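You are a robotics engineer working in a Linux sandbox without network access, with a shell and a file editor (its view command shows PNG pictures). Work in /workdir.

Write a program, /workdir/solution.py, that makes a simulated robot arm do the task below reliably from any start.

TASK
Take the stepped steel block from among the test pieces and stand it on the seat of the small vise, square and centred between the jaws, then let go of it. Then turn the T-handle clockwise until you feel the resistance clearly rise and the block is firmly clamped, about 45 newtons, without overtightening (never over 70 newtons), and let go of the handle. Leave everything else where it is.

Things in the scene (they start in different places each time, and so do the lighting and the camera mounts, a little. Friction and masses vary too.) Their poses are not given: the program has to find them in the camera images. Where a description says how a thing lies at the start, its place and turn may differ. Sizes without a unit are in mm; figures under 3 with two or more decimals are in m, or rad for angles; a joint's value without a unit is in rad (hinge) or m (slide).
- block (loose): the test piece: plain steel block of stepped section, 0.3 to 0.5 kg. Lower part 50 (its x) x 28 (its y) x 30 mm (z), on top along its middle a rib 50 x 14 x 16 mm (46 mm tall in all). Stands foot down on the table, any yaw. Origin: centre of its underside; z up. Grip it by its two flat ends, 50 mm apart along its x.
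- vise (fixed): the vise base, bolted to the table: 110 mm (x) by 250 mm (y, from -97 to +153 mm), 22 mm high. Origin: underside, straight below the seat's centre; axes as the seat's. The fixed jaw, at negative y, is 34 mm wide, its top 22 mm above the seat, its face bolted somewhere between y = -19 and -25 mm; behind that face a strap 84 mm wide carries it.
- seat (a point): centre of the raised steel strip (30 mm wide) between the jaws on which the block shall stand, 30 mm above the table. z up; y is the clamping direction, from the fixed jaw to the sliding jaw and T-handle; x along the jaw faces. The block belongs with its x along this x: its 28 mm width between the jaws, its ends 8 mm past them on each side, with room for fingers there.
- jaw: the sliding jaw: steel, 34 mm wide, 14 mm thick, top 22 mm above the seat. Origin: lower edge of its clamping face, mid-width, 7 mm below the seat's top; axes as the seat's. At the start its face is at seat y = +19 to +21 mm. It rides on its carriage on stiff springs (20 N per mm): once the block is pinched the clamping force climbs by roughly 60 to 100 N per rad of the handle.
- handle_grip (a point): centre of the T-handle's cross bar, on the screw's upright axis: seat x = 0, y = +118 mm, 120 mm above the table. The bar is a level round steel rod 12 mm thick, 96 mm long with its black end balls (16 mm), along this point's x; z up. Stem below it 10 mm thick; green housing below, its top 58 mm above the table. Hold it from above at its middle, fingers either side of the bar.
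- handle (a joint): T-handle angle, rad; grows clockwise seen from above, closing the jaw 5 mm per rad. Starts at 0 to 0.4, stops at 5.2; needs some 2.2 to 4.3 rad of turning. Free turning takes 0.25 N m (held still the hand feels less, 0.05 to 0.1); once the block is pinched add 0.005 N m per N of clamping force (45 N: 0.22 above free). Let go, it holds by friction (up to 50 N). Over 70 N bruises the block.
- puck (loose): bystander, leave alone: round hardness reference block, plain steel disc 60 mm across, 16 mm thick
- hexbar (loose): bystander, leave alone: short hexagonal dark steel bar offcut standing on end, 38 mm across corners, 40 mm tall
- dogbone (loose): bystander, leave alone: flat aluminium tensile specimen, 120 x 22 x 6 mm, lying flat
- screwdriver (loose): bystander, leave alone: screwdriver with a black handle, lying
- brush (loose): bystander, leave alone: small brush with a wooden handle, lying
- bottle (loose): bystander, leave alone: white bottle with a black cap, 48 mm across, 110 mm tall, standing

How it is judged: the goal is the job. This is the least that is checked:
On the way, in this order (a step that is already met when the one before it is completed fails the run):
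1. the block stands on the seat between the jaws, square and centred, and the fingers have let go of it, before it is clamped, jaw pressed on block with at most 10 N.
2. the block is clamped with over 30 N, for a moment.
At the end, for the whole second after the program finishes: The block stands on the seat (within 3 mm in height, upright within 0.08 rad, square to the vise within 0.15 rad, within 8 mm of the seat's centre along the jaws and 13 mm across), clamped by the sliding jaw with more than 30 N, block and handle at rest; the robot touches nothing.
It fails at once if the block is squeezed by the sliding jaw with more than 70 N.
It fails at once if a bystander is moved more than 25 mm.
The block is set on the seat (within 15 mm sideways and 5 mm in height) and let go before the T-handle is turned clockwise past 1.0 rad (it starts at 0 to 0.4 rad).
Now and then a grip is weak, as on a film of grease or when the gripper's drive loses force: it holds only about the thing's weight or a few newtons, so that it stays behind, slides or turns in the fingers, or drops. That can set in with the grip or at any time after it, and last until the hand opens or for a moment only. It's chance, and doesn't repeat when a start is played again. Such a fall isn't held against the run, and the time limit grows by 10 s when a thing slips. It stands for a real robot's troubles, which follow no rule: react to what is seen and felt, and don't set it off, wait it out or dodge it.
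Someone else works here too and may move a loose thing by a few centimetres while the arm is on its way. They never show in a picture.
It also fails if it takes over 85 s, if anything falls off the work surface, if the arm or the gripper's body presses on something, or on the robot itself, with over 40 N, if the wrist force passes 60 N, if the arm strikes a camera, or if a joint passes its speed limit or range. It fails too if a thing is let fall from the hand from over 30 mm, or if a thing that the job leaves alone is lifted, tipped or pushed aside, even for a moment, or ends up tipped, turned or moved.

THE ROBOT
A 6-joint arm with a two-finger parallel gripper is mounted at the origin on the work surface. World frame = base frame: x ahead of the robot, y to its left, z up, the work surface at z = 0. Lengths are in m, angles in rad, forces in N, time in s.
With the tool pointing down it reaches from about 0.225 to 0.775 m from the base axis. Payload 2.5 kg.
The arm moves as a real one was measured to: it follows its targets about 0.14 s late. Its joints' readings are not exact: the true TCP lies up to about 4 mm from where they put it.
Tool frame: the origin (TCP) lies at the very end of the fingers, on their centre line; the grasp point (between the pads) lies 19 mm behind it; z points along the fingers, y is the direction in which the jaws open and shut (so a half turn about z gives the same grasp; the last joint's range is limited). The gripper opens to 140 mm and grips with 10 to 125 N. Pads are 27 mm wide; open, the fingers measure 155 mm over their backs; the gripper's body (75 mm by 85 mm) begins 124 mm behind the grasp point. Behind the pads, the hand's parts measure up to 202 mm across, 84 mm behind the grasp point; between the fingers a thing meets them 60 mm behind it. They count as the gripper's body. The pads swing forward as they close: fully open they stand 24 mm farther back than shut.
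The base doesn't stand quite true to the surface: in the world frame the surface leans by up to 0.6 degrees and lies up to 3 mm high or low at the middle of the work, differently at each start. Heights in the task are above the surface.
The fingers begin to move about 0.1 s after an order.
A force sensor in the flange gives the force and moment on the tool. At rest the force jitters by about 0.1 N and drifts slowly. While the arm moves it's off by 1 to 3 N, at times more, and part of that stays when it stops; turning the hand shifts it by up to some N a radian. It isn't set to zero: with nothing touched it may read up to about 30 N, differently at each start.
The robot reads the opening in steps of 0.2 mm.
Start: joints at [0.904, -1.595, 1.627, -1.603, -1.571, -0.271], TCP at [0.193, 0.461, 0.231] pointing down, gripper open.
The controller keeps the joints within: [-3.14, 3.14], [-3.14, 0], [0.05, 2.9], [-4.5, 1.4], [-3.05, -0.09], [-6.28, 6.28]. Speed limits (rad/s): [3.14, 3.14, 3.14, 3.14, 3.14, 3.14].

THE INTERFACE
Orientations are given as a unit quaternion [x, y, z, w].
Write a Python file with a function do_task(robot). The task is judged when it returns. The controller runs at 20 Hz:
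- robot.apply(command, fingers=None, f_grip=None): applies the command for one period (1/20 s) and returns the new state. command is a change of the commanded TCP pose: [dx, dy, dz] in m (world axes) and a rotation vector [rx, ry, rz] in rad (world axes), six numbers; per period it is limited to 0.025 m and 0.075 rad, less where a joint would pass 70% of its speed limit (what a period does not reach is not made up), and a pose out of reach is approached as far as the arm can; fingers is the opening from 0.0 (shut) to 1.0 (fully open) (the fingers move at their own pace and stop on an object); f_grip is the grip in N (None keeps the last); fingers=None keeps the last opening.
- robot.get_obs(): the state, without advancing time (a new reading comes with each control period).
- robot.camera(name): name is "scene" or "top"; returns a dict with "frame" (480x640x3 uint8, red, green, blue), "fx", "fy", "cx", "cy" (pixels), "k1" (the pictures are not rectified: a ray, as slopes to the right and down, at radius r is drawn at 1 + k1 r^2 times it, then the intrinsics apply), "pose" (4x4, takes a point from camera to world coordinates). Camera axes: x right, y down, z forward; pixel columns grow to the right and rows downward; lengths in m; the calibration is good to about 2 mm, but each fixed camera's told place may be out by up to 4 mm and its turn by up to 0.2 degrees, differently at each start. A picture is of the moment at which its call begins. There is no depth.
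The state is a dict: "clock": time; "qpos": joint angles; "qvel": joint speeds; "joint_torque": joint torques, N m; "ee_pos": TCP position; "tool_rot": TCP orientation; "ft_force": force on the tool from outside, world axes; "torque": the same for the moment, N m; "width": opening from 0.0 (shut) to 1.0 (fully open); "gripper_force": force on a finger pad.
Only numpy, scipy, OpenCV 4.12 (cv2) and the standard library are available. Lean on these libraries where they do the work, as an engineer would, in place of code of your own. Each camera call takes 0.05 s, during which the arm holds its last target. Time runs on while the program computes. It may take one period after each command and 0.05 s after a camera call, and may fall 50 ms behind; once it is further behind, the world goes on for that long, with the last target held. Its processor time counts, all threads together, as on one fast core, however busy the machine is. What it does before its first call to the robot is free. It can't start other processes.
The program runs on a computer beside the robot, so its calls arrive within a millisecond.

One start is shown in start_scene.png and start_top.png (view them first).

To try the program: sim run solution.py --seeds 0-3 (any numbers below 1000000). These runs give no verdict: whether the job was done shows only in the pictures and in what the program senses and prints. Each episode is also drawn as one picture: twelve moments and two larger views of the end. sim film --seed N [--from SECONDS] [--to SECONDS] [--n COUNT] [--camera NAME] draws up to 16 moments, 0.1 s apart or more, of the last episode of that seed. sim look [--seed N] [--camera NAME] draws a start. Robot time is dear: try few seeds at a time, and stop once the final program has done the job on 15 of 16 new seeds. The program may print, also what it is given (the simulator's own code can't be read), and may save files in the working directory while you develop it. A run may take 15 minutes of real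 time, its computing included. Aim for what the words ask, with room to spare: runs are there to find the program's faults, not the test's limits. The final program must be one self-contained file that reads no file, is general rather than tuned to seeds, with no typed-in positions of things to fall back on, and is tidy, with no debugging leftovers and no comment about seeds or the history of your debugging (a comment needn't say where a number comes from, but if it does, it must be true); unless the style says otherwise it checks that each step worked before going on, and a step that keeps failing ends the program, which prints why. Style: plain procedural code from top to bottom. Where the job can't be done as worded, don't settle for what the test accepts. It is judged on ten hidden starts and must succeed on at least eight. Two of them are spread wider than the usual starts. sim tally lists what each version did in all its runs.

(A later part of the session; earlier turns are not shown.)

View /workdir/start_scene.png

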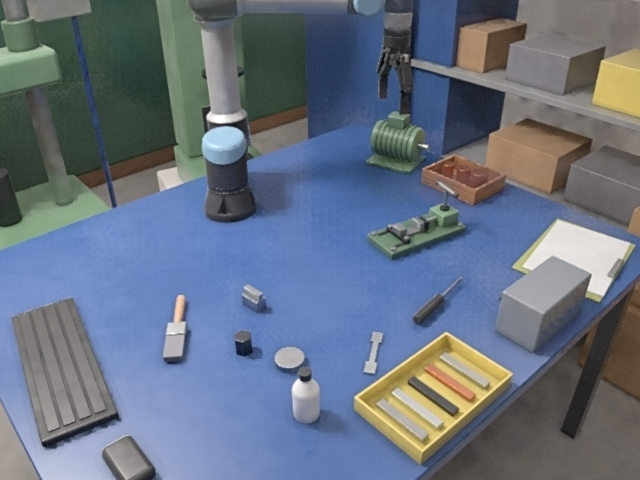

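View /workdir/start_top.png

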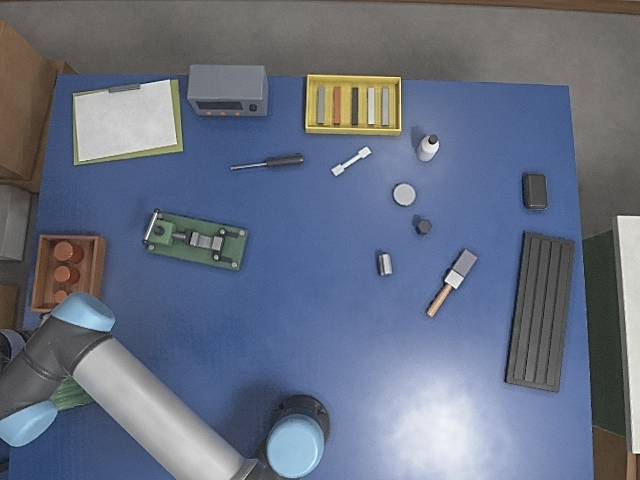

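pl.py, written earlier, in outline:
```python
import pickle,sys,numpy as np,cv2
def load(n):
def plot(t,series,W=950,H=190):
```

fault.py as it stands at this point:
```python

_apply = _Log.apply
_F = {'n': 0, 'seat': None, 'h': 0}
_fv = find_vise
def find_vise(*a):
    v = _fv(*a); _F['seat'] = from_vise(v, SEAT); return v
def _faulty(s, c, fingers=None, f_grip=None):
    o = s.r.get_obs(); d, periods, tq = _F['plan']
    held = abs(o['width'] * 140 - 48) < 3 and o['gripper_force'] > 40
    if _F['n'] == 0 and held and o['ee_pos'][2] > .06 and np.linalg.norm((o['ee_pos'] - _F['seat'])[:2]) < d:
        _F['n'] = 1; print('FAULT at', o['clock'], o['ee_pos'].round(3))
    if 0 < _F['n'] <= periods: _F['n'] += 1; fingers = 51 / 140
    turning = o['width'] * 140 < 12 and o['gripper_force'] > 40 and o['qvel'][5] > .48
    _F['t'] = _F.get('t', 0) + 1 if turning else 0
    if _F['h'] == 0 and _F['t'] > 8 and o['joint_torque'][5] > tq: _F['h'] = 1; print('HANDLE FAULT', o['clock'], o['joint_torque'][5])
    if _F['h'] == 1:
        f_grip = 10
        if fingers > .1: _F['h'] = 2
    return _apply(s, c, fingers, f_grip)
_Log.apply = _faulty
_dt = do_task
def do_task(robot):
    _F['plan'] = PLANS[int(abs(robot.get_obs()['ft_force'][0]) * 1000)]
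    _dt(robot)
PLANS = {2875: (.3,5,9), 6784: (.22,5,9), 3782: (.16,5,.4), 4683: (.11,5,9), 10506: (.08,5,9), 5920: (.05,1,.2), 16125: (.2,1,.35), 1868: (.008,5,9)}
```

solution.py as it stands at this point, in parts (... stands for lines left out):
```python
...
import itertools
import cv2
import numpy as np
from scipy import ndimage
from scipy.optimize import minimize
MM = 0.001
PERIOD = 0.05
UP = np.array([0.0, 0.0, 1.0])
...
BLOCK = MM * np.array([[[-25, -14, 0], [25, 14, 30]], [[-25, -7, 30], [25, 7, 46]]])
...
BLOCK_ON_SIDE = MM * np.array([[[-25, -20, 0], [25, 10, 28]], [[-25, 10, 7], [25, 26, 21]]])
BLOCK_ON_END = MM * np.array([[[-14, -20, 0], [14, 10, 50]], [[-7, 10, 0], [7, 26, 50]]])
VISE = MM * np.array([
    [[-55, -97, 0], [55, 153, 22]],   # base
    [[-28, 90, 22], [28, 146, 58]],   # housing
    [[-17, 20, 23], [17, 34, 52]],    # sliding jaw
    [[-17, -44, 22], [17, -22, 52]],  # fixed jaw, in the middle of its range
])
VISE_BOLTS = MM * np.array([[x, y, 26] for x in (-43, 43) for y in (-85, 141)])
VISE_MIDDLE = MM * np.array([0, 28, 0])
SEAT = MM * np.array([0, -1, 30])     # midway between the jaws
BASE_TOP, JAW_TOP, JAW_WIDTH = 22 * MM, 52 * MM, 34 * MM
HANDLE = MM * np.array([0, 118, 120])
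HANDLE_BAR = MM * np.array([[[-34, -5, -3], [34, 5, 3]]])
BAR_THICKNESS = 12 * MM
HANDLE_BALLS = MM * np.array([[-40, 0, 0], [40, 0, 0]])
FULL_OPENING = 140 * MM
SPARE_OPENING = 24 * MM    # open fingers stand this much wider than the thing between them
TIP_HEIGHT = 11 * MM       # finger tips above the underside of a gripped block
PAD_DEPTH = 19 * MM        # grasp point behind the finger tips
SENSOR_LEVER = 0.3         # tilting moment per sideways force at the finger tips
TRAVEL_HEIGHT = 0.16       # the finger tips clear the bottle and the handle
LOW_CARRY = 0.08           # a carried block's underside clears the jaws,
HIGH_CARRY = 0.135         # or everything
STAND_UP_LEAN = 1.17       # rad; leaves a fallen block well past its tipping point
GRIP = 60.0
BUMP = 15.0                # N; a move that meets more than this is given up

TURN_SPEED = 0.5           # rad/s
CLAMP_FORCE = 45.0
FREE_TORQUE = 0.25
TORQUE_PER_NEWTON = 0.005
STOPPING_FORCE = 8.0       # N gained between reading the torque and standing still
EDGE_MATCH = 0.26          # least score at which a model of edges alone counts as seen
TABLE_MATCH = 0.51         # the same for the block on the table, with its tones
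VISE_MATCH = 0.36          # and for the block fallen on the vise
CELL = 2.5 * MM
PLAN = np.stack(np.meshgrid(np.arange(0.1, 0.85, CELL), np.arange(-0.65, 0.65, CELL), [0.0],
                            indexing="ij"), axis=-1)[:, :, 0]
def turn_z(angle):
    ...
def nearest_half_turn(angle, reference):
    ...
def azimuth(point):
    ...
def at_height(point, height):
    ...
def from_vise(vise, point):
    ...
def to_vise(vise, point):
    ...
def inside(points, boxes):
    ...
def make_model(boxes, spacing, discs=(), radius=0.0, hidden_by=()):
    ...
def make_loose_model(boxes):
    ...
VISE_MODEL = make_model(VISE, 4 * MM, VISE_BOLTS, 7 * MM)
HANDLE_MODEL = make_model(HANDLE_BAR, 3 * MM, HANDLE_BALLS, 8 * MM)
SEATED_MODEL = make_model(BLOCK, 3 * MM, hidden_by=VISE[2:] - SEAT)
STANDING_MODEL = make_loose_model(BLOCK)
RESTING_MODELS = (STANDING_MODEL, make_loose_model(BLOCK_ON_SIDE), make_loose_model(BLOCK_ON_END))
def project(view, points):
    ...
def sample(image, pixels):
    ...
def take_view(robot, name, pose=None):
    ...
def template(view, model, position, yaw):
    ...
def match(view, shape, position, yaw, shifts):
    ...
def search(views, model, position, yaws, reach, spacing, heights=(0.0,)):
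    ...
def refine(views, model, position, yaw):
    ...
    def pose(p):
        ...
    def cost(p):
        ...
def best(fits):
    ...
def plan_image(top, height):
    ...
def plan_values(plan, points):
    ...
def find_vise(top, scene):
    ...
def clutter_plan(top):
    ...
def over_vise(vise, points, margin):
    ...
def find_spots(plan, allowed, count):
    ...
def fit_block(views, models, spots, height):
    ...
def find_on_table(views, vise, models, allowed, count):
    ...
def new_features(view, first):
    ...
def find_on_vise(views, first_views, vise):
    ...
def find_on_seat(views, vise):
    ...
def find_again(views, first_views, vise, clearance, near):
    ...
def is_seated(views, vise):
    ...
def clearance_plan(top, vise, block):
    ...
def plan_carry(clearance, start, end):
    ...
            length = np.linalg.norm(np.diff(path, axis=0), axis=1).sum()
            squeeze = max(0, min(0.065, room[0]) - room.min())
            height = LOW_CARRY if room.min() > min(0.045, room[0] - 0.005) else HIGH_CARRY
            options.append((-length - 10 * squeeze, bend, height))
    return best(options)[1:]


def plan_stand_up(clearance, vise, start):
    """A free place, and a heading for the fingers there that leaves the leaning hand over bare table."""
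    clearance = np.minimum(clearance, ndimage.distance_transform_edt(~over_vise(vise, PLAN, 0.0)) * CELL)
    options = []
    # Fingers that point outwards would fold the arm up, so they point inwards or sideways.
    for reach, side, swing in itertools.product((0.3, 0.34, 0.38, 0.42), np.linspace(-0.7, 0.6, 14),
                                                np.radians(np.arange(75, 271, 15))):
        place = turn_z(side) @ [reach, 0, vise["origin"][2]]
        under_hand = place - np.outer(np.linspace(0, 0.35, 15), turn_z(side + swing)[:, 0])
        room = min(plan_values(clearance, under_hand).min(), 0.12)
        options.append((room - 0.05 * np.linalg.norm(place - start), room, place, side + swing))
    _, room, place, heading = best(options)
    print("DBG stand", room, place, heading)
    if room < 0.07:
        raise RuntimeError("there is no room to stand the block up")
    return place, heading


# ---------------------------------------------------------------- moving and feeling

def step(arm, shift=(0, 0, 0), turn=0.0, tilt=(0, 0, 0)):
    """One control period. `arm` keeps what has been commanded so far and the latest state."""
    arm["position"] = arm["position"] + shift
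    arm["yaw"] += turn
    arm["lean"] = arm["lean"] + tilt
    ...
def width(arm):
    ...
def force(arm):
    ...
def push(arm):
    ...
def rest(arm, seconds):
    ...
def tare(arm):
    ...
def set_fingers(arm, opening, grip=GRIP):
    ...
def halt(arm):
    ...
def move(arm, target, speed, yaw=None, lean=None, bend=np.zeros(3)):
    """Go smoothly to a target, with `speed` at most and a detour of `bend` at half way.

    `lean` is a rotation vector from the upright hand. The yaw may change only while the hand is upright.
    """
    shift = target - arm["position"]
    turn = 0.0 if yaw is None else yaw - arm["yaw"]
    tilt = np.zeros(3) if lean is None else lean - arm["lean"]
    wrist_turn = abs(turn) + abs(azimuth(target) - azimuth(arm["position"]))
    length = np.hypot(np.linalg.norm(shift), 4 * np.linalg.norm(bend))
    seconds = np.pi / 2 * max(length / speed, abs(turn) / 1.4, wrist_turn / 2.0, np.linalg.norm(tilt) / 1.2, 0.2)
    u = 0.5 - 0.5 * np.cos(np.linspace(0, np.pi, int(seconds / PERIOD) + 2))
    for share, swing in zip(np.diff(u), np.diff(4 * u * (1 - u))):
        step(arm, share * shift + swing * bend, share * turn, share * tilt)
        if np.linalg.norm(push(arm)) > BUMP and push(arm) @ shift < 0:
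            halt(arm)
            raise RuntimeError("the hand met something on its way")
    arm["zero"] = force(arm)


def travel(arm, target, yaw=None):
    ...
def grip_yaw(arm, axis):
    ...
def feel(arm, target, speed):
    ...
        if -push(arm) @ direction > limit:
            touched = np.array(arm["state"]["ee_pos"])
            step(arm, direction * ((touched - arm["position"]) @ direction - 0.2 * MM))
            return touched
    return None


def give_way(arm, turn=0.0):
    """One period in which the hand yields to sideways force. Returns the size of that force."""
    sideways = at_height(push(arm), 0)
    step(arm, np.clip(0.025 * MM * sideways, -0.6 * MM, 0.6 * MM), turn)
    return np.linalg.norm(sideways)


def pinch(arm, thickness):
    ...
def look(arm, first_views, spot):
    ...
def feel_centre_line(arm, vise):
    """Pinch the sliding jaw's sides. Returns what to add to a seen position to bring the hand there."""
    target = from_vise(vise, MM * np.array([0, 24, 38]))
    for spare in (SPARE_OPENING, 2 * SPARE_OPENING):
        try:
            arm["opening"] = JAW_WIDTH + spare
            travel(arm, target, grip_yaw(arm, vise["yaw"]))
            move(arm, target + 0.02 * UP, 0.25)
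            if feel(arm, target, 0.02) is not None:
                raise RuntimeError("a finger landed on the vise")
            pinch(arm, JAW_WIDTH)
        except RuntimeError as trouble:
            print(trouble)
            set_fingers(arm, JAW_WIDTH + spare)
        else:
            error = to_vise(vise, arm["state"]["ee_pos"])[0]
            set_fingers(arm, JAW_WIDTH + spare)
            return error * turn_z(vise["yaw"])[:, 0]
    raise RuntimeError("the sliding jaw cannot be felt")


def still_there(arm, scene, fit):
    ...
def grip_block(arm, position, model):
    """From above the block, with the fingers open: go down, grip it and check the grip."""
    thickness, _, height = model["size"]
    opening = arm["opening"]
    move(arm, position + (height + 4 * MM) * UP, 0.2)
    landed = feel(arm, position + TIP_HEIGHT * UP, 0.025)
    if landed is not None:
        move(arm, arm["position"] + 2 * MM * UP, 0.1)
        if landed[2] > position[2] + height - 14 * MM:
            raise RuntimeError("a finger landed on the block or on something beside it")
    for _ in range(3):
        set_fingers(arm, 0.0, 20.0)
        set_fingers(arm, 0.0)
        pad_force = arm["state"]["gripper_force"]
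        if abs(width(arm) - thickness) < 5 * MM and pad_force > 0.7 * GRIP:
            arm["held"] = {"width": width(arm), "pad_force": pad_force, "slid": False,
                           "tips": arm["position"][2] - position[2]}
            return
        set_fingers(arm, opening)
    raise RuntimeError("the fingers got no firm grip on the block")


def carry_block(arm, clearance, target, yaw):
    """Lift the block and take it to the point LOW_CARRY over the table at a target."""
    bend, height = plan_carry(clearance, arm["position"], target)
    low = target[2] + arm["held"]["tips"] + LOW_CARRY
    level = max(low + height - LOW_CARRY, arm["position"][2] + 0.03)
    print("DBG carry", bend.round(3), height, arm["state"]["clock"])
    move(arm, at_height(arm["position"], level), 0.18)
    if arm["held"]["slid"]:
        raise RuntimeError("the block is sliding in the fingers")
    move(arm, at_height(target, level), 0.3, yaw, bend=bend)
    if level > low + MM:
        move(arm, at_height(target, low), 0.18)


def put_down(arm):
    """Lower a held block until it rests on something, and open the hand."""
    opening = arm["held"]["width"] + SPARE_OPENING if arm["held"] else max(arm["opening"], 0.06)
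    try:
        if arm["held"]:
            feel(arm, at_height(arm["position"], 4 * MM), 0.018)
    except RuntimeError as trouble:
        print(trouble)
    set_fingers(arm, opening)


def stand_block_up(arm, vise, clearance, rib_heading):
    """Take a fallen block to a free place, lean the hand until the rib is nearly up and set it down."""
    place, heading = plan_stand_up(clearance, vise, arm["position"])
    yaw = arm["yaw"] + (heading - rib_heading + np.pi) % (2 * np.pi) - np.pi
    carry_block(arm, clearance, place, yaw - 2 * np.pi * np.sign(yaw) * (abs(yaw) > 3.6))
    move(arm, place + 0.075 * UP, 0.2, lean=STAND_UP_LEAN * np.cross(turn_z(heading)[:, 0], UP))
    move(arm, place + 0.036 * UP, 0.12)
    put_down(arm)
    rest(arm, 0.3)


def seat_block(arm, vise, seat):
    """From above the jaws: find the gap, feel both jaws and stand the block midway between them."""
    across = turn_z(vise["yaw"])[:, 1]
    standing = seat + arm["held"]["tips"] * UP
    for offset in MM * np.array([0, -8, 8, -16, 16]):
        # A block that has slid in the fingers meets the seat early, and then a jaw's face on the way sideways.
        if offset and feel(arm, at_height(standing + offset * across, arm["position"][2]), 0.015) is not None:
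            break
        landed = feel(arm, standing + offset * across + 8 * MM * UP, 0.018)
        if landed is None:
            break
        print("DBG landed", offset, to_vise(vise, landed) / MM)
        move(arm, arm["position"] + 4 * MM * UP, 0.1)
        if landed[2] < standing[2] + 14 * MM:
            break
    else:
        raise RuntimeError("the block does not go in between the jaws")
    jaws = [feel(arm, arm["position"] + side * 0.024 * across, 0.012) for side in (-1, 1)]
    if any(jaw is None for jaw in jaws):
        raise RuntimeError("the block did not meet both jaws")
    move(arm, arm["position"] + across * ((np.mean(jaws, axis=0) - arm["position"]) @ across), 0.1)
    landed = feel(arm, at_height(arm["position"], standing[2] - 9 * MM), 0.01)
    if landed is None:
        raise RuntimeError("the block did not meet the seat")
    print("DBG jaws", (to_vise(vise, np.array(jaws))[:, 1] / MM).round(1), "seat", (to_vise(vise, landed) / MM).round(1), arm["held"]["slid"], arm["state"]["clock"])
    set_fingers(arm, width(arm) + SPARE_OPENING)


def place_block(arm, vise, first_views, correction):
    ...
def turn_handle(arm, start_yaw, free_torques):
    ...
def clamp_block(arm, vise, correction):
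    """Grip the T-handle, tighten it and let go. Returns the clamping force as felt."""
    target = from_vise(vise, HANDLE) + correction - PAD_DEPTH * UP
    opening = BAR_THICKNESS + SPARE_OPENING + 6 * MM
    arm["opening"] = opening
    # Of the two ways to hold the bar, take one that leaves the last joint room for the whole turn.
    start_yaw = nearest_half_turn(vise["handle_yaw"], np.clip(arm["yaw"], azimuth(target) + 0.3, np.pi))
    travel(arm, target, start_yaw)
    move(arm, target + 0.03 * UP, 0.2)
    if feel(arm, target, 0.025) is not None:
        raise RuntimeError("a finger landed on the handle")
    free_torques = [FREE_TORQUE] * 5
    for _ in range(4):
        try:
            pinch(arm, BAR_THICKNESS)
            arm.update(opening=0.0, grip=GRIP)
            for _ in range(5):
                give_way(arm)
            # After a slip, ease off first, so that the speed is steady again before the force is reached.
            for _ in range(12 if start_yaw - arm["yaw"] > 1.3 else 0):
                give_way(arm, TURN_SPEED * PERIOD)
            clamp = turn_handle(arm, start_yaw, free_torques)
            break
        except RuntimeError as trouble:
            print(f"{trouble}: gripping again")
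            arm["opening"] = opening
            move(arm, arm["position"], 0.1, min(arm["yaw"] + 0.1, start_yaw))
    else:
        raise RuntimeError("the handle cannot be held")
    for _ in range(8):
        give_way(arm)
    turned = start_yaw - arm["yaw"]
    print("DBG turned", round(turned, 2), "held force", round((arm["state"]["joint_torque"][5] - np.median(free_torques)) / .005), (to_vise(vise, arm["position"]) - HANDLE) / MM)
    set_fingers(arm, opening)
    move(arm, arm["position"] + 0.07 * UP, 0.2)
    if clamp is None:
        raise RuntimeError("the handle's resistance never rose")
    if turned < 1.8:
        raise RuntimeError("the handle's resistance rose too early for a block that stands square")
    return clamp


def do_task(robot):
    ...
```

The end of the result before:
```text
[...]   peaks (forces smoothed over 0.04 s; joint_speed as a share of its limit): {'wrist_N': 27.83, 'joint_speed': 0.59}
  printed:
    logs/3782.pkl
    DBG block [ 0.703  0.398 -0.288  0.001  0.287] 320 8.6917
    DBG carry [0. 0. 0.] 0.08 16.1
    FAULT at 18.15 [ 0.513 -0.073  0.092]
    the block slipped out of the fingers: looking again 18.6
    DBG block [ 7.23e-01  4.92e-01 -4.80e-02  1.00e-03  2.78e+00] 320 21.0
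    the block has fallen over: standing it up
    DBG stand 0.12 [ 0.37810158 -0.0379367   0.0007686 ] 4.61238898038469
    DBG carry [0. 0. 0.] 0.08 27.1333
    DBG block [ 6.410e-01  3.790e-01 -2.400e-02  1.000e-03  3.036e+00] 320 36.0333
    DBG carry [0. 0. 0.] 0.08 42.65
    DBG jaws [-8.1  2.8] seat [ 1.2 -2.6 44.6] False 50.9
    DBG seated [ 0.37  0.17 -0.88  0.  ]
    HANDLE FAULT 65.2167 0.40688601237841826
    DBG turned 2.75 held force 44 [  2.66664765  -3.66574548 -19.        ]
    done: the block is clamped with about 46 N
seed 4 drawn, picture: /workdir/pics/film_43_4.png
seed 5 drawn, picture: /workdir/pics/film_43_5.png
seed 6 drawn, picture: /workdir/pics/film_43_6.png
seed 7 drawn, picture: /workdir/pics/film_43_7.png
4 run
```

```bash
cd /workdir; python3 pl.py 2875 48 55 6784 14 22; cp z.png z1.png; python3 pl.py 2875 26 40 3782 62 68; cp z.png z2.png; sim film --seed 5 --from 26 --to 39 --n 16; python3 - <<'E'
from pl import *
for n in (6784,2875,3782):
    D,_=load(n);f=np.linalg.norm(D['ft_force']-D['ft_force'][0],axis=1);i=f.argmax();print(n,D['clock'][i],f[i],D['ee_pos'][i],D['width'][i]*140)
E
```

View /workdir/z1.png

View /workdir/z2.png

```text
picture: /workdir/pics/part_0_5.png
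6784 40.4833 61.46029024379173 [ 0.48484218 -0.02744943  0.02322928] 52.13999999999999
2875 35.6917 23.043807815888155 [3.40040785e-01 1.93799783e-05 2.23634892e-02] 26.306999999999995
3782 31.8333 32.49865296782636 [ 0.37815387 -0.03794428  0.02192793] 47.16299999999999
```

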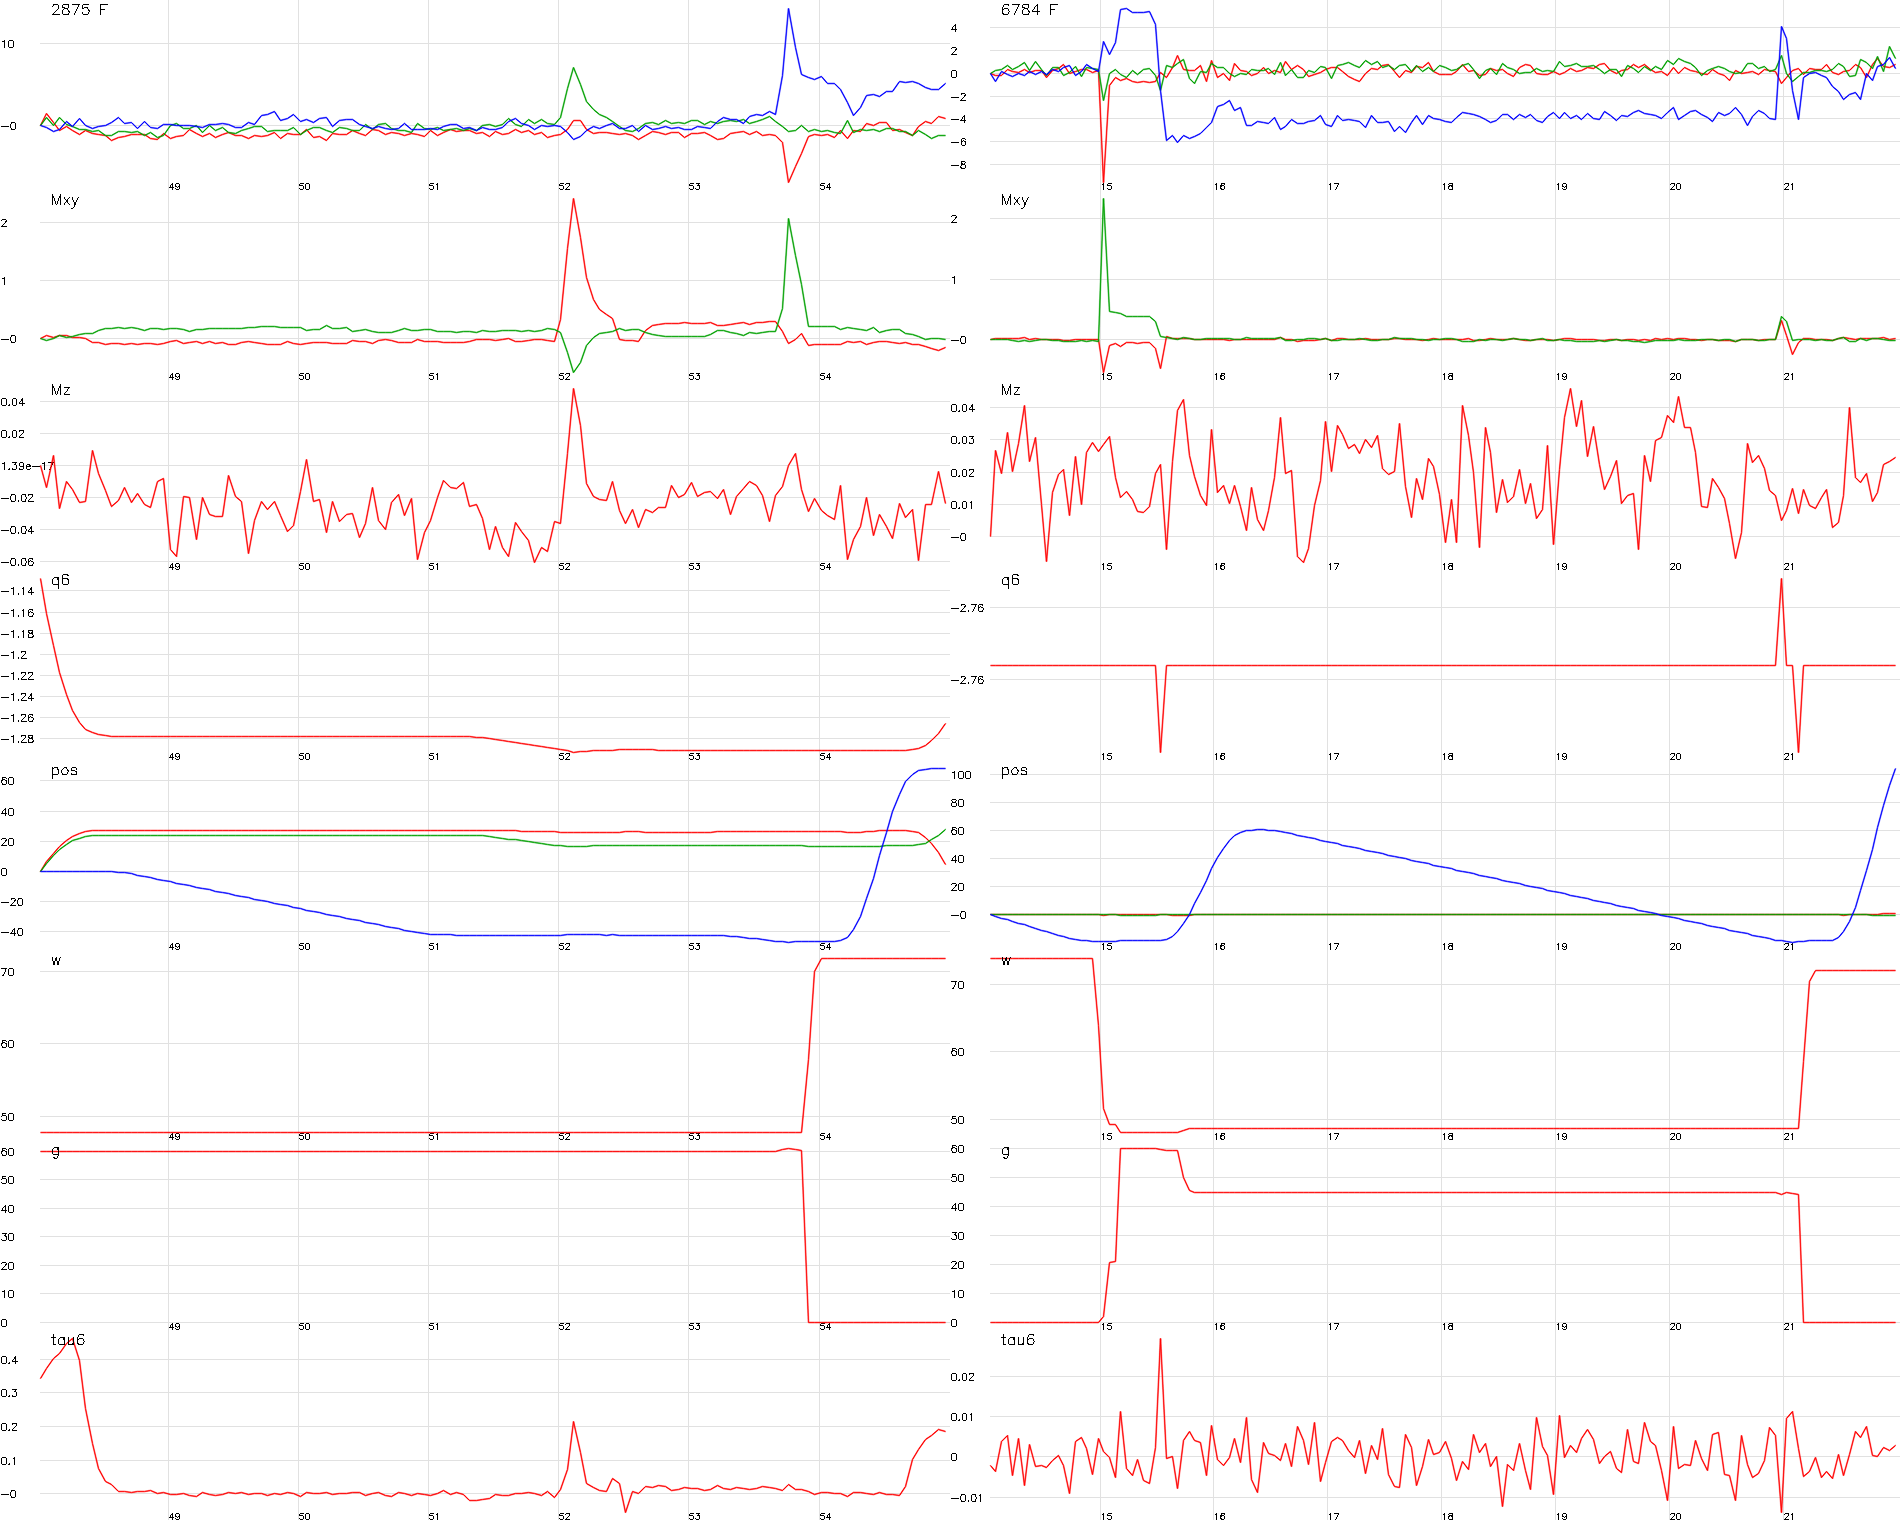

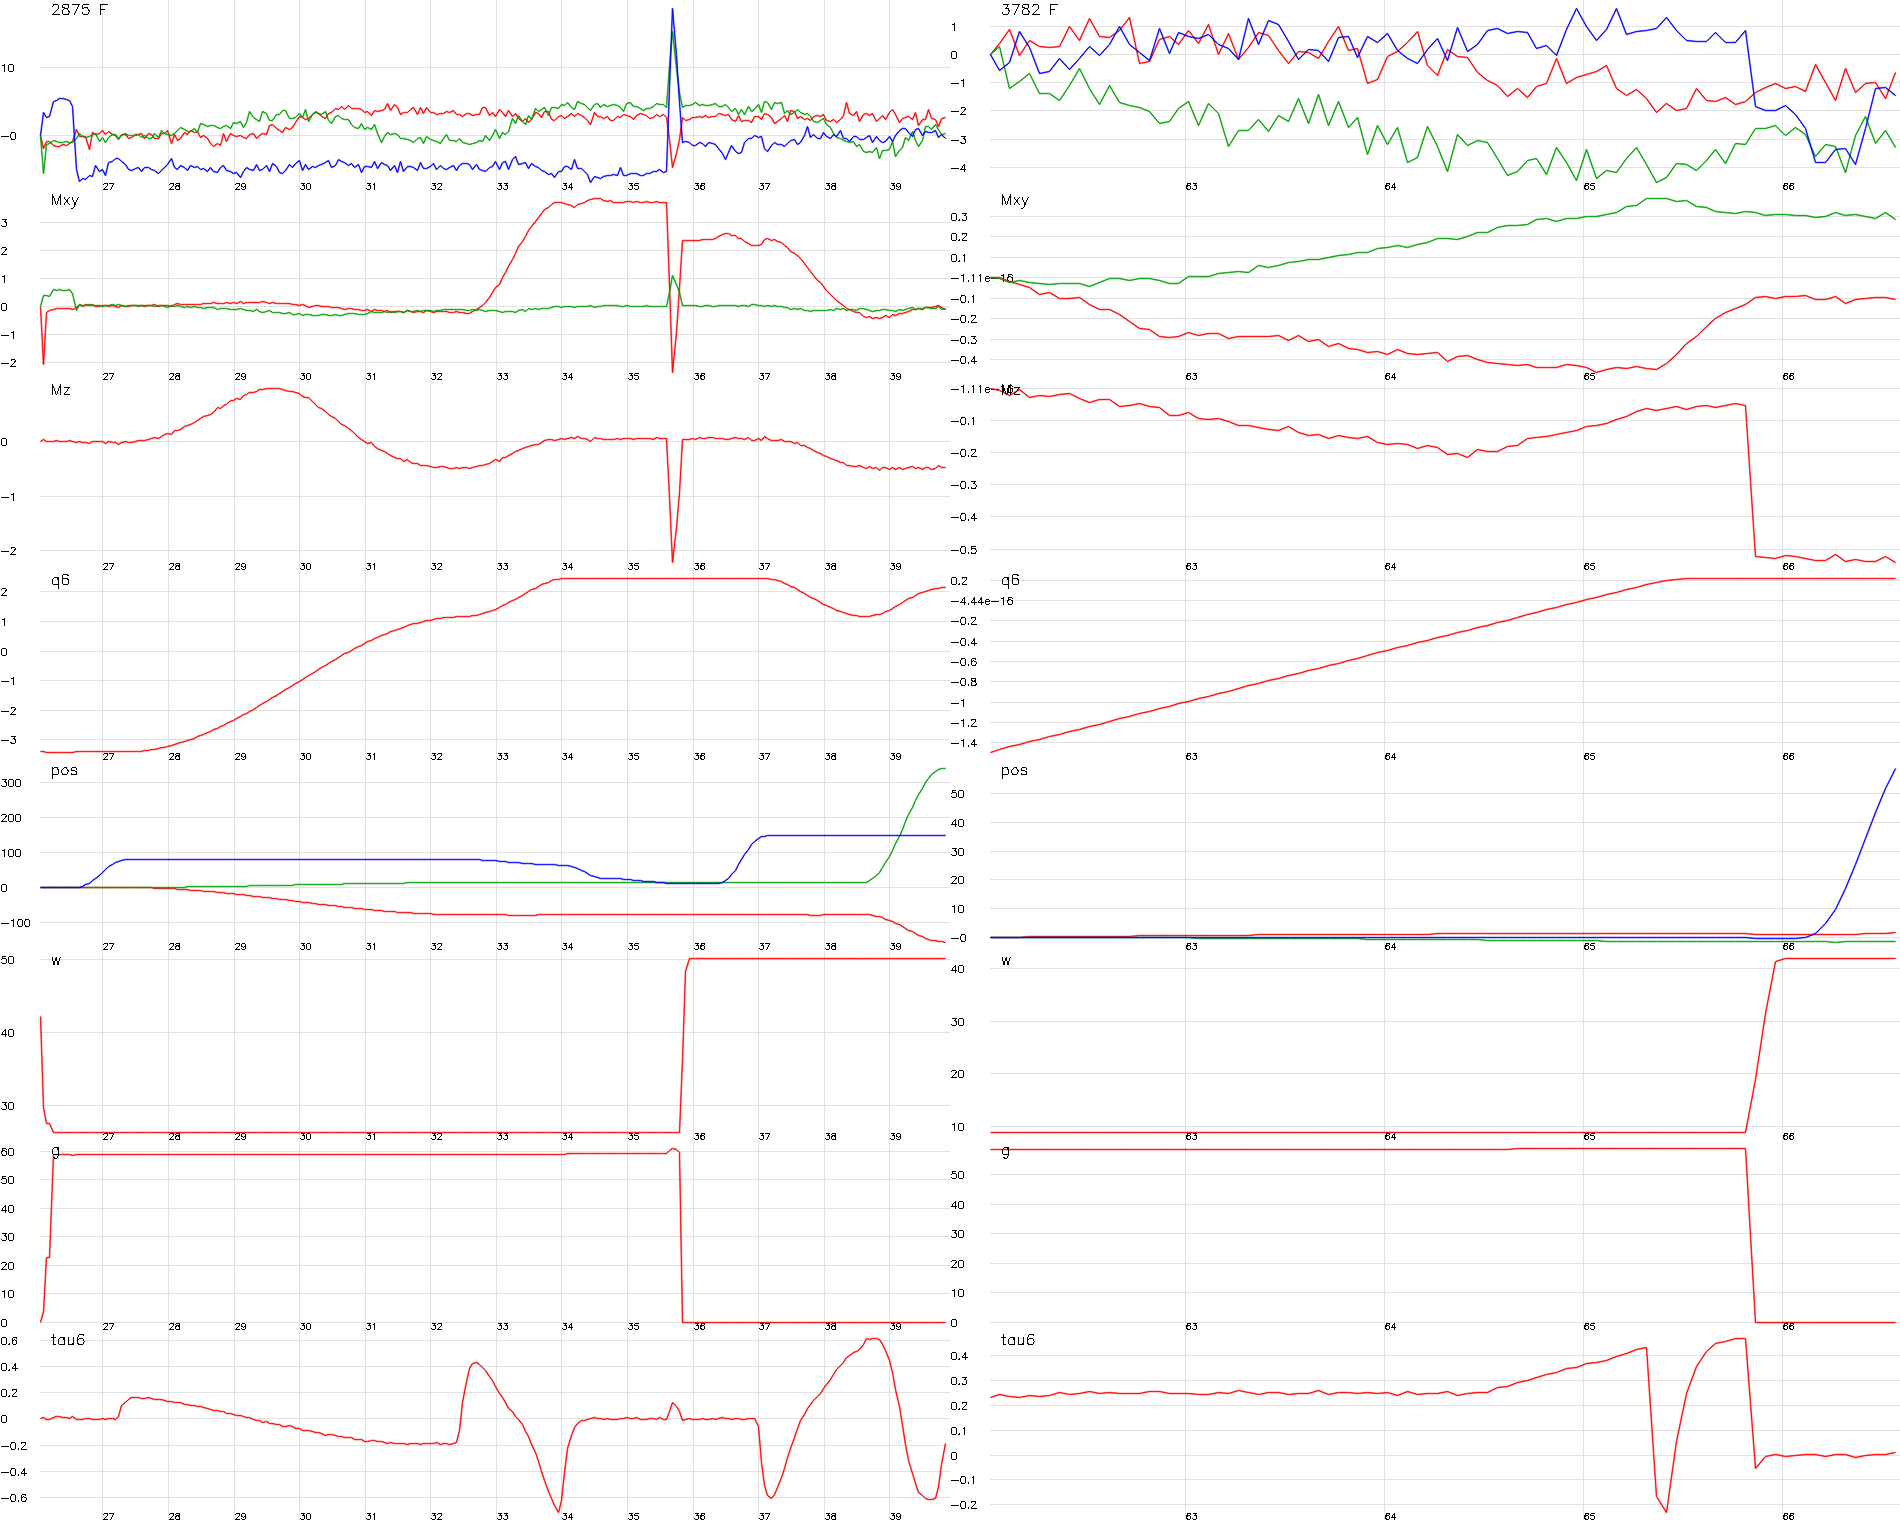

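View /workdir/pics/part_0_5.png

```bash
cd /workdir; python3 - <<'E'
s=open('solution.py').read()
def rep(a,b):
    global s
    assert s.count(a)==1,a
    s=s.replace(a,b)
rep("GRIP = 60.0\n","CREEP = 0.015              # m/s; slow enough to stop on steel within some 30 N\nGRIP = 60.0\n")
i=s.index('def feel(');j=s.index('def give_way')
s=s[:i]+'''def feel(arm, target, speed=CREEP):
    """Creep straight to a target. Returns where something was touched, or None if the way was free.

    After a touch from above the hand stays just in contact; after one from the side it stands clear.
    """
    tare(arm)
    shift = target - arm["position"]
    distance = np.linalg.norm(shift)
    direction = shift / max(distance, 1e-9)
    limit, retreat = (3.5, 0.2 * MM) if abs(direction[2]) > 0.5 else (1.5, 2 * MM)
    count = int(distance / speed / PERIOD) + 1
    for i in range(count + 3):
        step(arm, shift / count * (i < count))
        if -push(arm) @ direction > limit:
            touched = np.array(arm["state"]["ee_pos"])
            step(arm, direction * ((touched - arm["position"]) @ direction - retreat))
            return touched
    return None


'''+s[j:]
rep("feel(arm, target, 0.02)","feel(arm, target)");rep("feel(arm, target, 0.025)","feel(arm, target)")
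rep("TIP_HEIGHT * UP, 0.025)","TIP_HEIGHT * UP)");rep("4 * MM), 0.018)","4 * MM))");rep("8 * MM * UP, 0.018)","8 * MM * UP)")
rep('arm["position"][2]), 0.015)','arm["position"][2]))')
rep('''arm["position"] + 2 * MM * UP, 0.1)''','''arm["position"] + 4 * MM * UP, 0.1)''')
rep('''    for share, swing in zip''','''    limit = BUMP * (1 + np.linalg.norm(tilt))  # leaning shifts the sensor's zero
    for share, swing in zip''')
rep("np.linalg.norm(push(arm)) > BUMP","np.linalg.norm(push(arm)) > limit")
i=s.index('def plan_stand_up');j=s.index('# ---------------------------------------------------------------- moving')
s=s[:i]+'''def plan_stand_up(clearance, vise, start, yaw, rib_heading):
    """A free place, and a heading of the rib there, with the hand's yaw for it, that leave room to lean the hand."""
    clearance = np.minimum(clearance, ndimage.distance_transform_edt(~over_vise(vise, PLAN, 0.0)) * CELL)
    options = []
    # Fingers that point outwards would fold the arm up, so they point inwards or sideways.
    for reach, side, swing in itertools.product((0.3, 0.34, 0.38, 0.42), np.linspace(-0.7, 0.6, 14),
                                                np.radians(np.arange(75, 271, 15))):
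        place, heading = turn_z(side) @ [reach, 0, vise["origin"][2]], side + swing
        under_hand = place - np.outer(np.linspace(0, 0.35, 15), turn_z(heading)[:, 0])
        room = plan_values(clearance, under_hand).min()
        new_yaw = yaw + (heading - rib_heading + np.pi) % (2 * np.pi) - np.pi
        if abs(new_yaw) > 3.6:  # beyond the wrist's range once the hand leans
            new_yaw -= 2 * np.pi * np.sign(new_yaw)
        if room > 0.07:
            effort = 0.05 * np.linalg.norm(place - start) + 0.005 * abs(new_yaw - yaw)
            options.append((min(room, 0.11) - effort, place, heading, new_yaw))
    if not options:
        raise RuntimeError("there is no room to stand the block up")
    return best(options)[1:]


'''+s[j:]
rep('''    place, heading = plan_stand_up(clearance, vise, arm["position"])
    yaw = arm["yaw"] + (heading - rib_heading + np.pi) % (2 * np.pi) - np.pi
    carry_block(arm, clearance, place, yaw - 2 * np.pi * np.sign(yaw) * (abs(yaw) > 3.6))
''','''    place, heading, yaw = plan_stand_up(clearance, vise, arm["position"], arm["yaw"], rib_heading)
    carry_block(arm, clearance, place, yaw)
''')
rep('''    move(arm, at_height(arm["position"], level), 0.18)
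    if arm["held"]["slid"]:
        raise RuntimeError("the block is sliding in the fingers")
''','''    start = arm["position"]
    move(arm, at_height(start, level), 0.18)
    if arm["held"]["slid"]:
        move(arm, at_height(start, min(start[2] + 0.04, level)), 0.18)
        raise RuntimeError("the grip on the block is weak")
''')
open('solution.py','w').write(s)
f=open('fault.py').read()
f=f.replace("""        f_grip = 10
        if fingers > .1: _F['h'] = 2""","""        if fingers > .1: _F['h'] = 2
        else: fingers = 17 / 140""")
open('fault.py','w').write(f)
E
cat solution.py shim.py fault.py > dev.py; for s in 10-12 1 4; do sim run dev.py --seeds $s | grep -v "DBG fits\|DBG still\|drawn"; done
```

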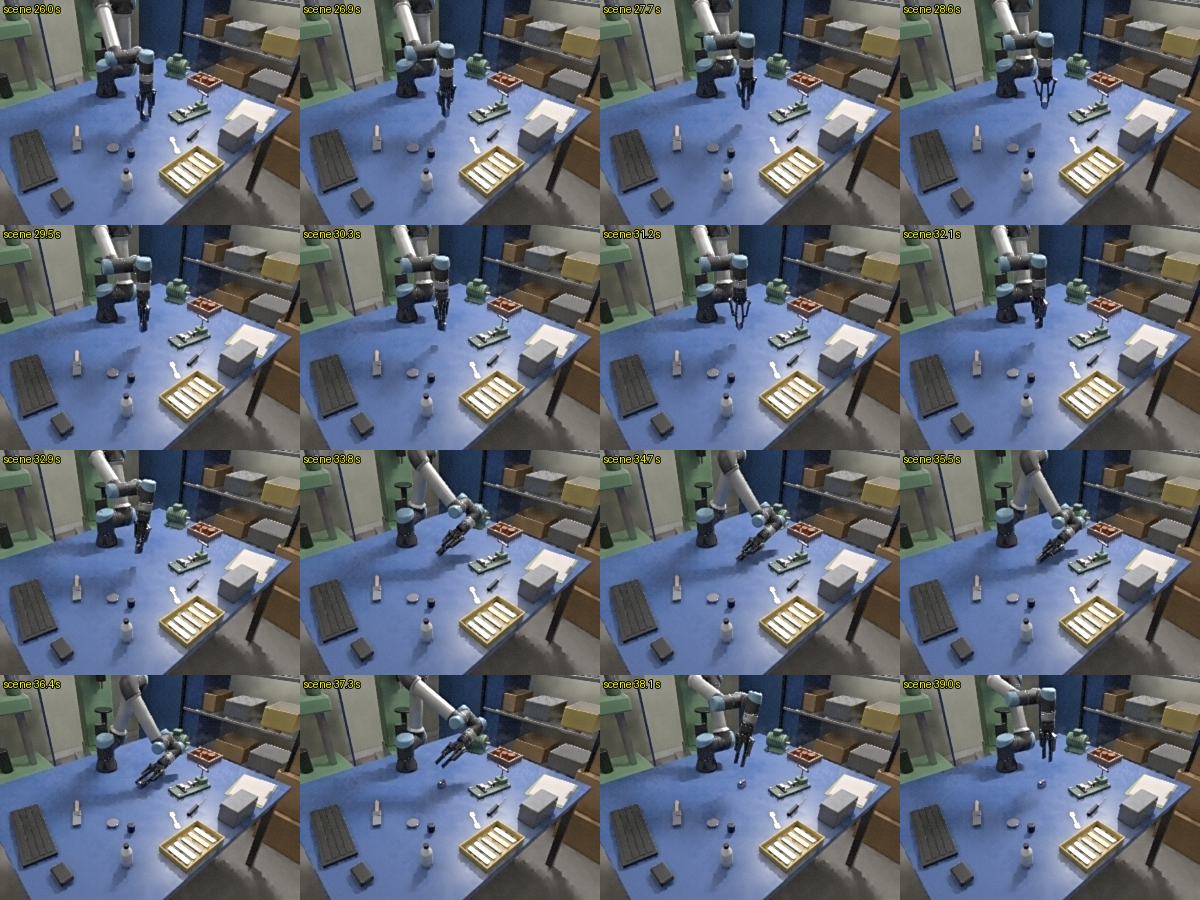

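```text
seed 10: ran (56.16 s, 3.56 s of it while the program computed)
  peaks (forces smoothed over 0.04 s; joint_speed as a share of its limit): {'wrist_N': 17.55, 'joint_speed': 0.59}
  printed:
    logs/4683.pkl
    DBG block [ 0.84   0.512 -0.378  0.     0.891] 320 7.9667
    DBG carry [-0.05 -0.05  0.  ] 0.08 15.6833
    FAULT at 18.6833 [ 0.524 -0.002  0.091]
    the hand met something on its way: looking again 19.1333
    DBG seat 0.1715758970290505
    DBG block [0.478 0.552 0.06  0.052 0.057] 320 21.9333
    DBG carry [0. 0. 0.] 0.08 29.15
    DBG jaws [-8.7  5.2] seat [-1.9 -1.7 41.5] False 37.5
    DBG seated [ 0.43  0.06 -1.03  0.01]
    DBG turned 3.25 held force 45 [  0.06456844  -3.5736495  -19.        ]
    done: the block is clamped with about 45 N
seed 11: ran (64.31 s, 3.96 s of it while the program computed)
  peaks (forces smoothed over 0.04 s; joint_speed as a share of its limit): {'wrist_N': 16.49, 'joint_speed': 0.6}
  printed:
    logs/10506.pkl
    DBG block [ 7.180e-01  5.480e-01 -3.400e-01 -1.000e-03  2.355e+00] 320 7.9833
    DBG carry [0.   0.05 0.  ] 0.08 15.8667
    FAULT at 18.0667 [ 0.504 -0.056  0.09 ]
    DBG landed 0.0 [ 3.98990587 -0.99683301 90.70716356]
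    DBG landed -0.008 [ 3.52077367 -8.94139153 91.54368117]
    DBG landed 0.008 [ 3.4257956   6.92409805 69.97036195]
    DBG jaws [ 4.7 14. ] seat [ 3.5  9.2 69.9] True 28.9667
    DBG seated [0.44 0.37 1.92 0.16]
    DBG seat 0.4376267715489991
    DBG block [ 0.438  0.48   0.014  0.029 -0.223] 232 31.2667
    DBG carry [0. 0. 0.] 0.08 38.6667
    DBG jaws [-4.8  7.6] seat [ 3.4  1.4 41.5] False 46.2667
    DBG seated [0.4  0.42 1.72 0.05]
    DBG turned 2.92 held force 44 [  2.65578465   1.88085648 -19.        ]
    done: the block is clamped with about 45 N
seed 12: ran (65.33 s, 4.68 s of it while the program computed)
  peaks (forces smoothed over 0.04 s; joint_speed as a share of its limit): {'wrist_N': 21.28, 'joint_speed': 0.57}
  printed:
    logs/5920.pkl
    DBG block [ 0.755  0.502 -0.091 -0.002  1.547] 320 7.2667
    DBG carry [0. 0. 0.] 0.08 15.3
    FAULT at 17.35 [0.435 0.159 0.089]
    DBG jaws [-12.1  11.9] seat [-2.7  0.2 48.7] True 25.35
    DBG seated [ 0.41 -0.99 -6.44 -0.02]
    DBG seat 0.4089305450675247
    DBG block [ 0.409  0.423  0.201  0.028 -0.284] 232 27.45
    DBG carry [0. 0. 0.] 0.08 35.3167
    DBG jaws [-9.6  7.2] seat [-3.  -1.4 41.5] False 43.7167
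    DBG seated [ 0.42 -0.89 -0.66  0.03]
    HANDLE FAULT 53.5833 0.2402414704532952
    the grip on the handle gave way: gripping again
    DBG turned 3.8 held force 46 [ -4.44074671  -1.11253863 -19.        ]
    done: the block is clamped with about 48 N
3 run
seed 1: ran (21.7 s, 3.35 s of it while the program computed)
  peaks (forces smoothed over 0.04 s; joint_speed as a share of its limit): {'wrist_N': 9.71, 'joint_speed': 0.51}
  printed:
    logs/1868.pkl
    DBG block [ 0.683  0.478 -0.079 -0.001  0.574] 320 6.9333
    DBG carry [0. 0. 0.] 0.08 14.3583
    FAULT at 16.2583 [0.534 0.132 0.089]
    the block slipped out of the fingers: looking again 16.7083
    DBG seat 0.18635529576722293
    stopped: the block is not to be seen any more
1 run
seed 4: ran (49.23 s, 2.03 s of it while the program computed)
  peaks (forces smoothed over 0.04 s; joint_speed as a share of its limit): {'wrist_N': 15.54, 'joint_speed': 0.59}
  printed:
    logs/16125.pkl
    DBG block [ 7.110e-01  4.820e-01 -3.680e-01  1.000e-03  2.581e+00] 320 7.4333
    DBG carry [0. 0. 0.] 0.08 15.6333
    FAULT at 18.0333 [ 0.535 -0.05   0.092]
    DBG landed 0.0 [ 4.19696354 -1.12018059 54.22107253]
    DBG jaws [-8.9  6.6] seat [ 4.2 -1.3 54.2] True 26.1833
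    DBG seated [ 0.41  0.03 -0.91 -0.  ]
    HANDLE FAULT 42.8333 0.3696178960771578
    the grip on the handle gave way: gripping again
    DBG turned 3.6 held force 43 [  3.8717432    0.54925594 -19.        ]
    done: the block is clamped with about 46 N
1 run
```

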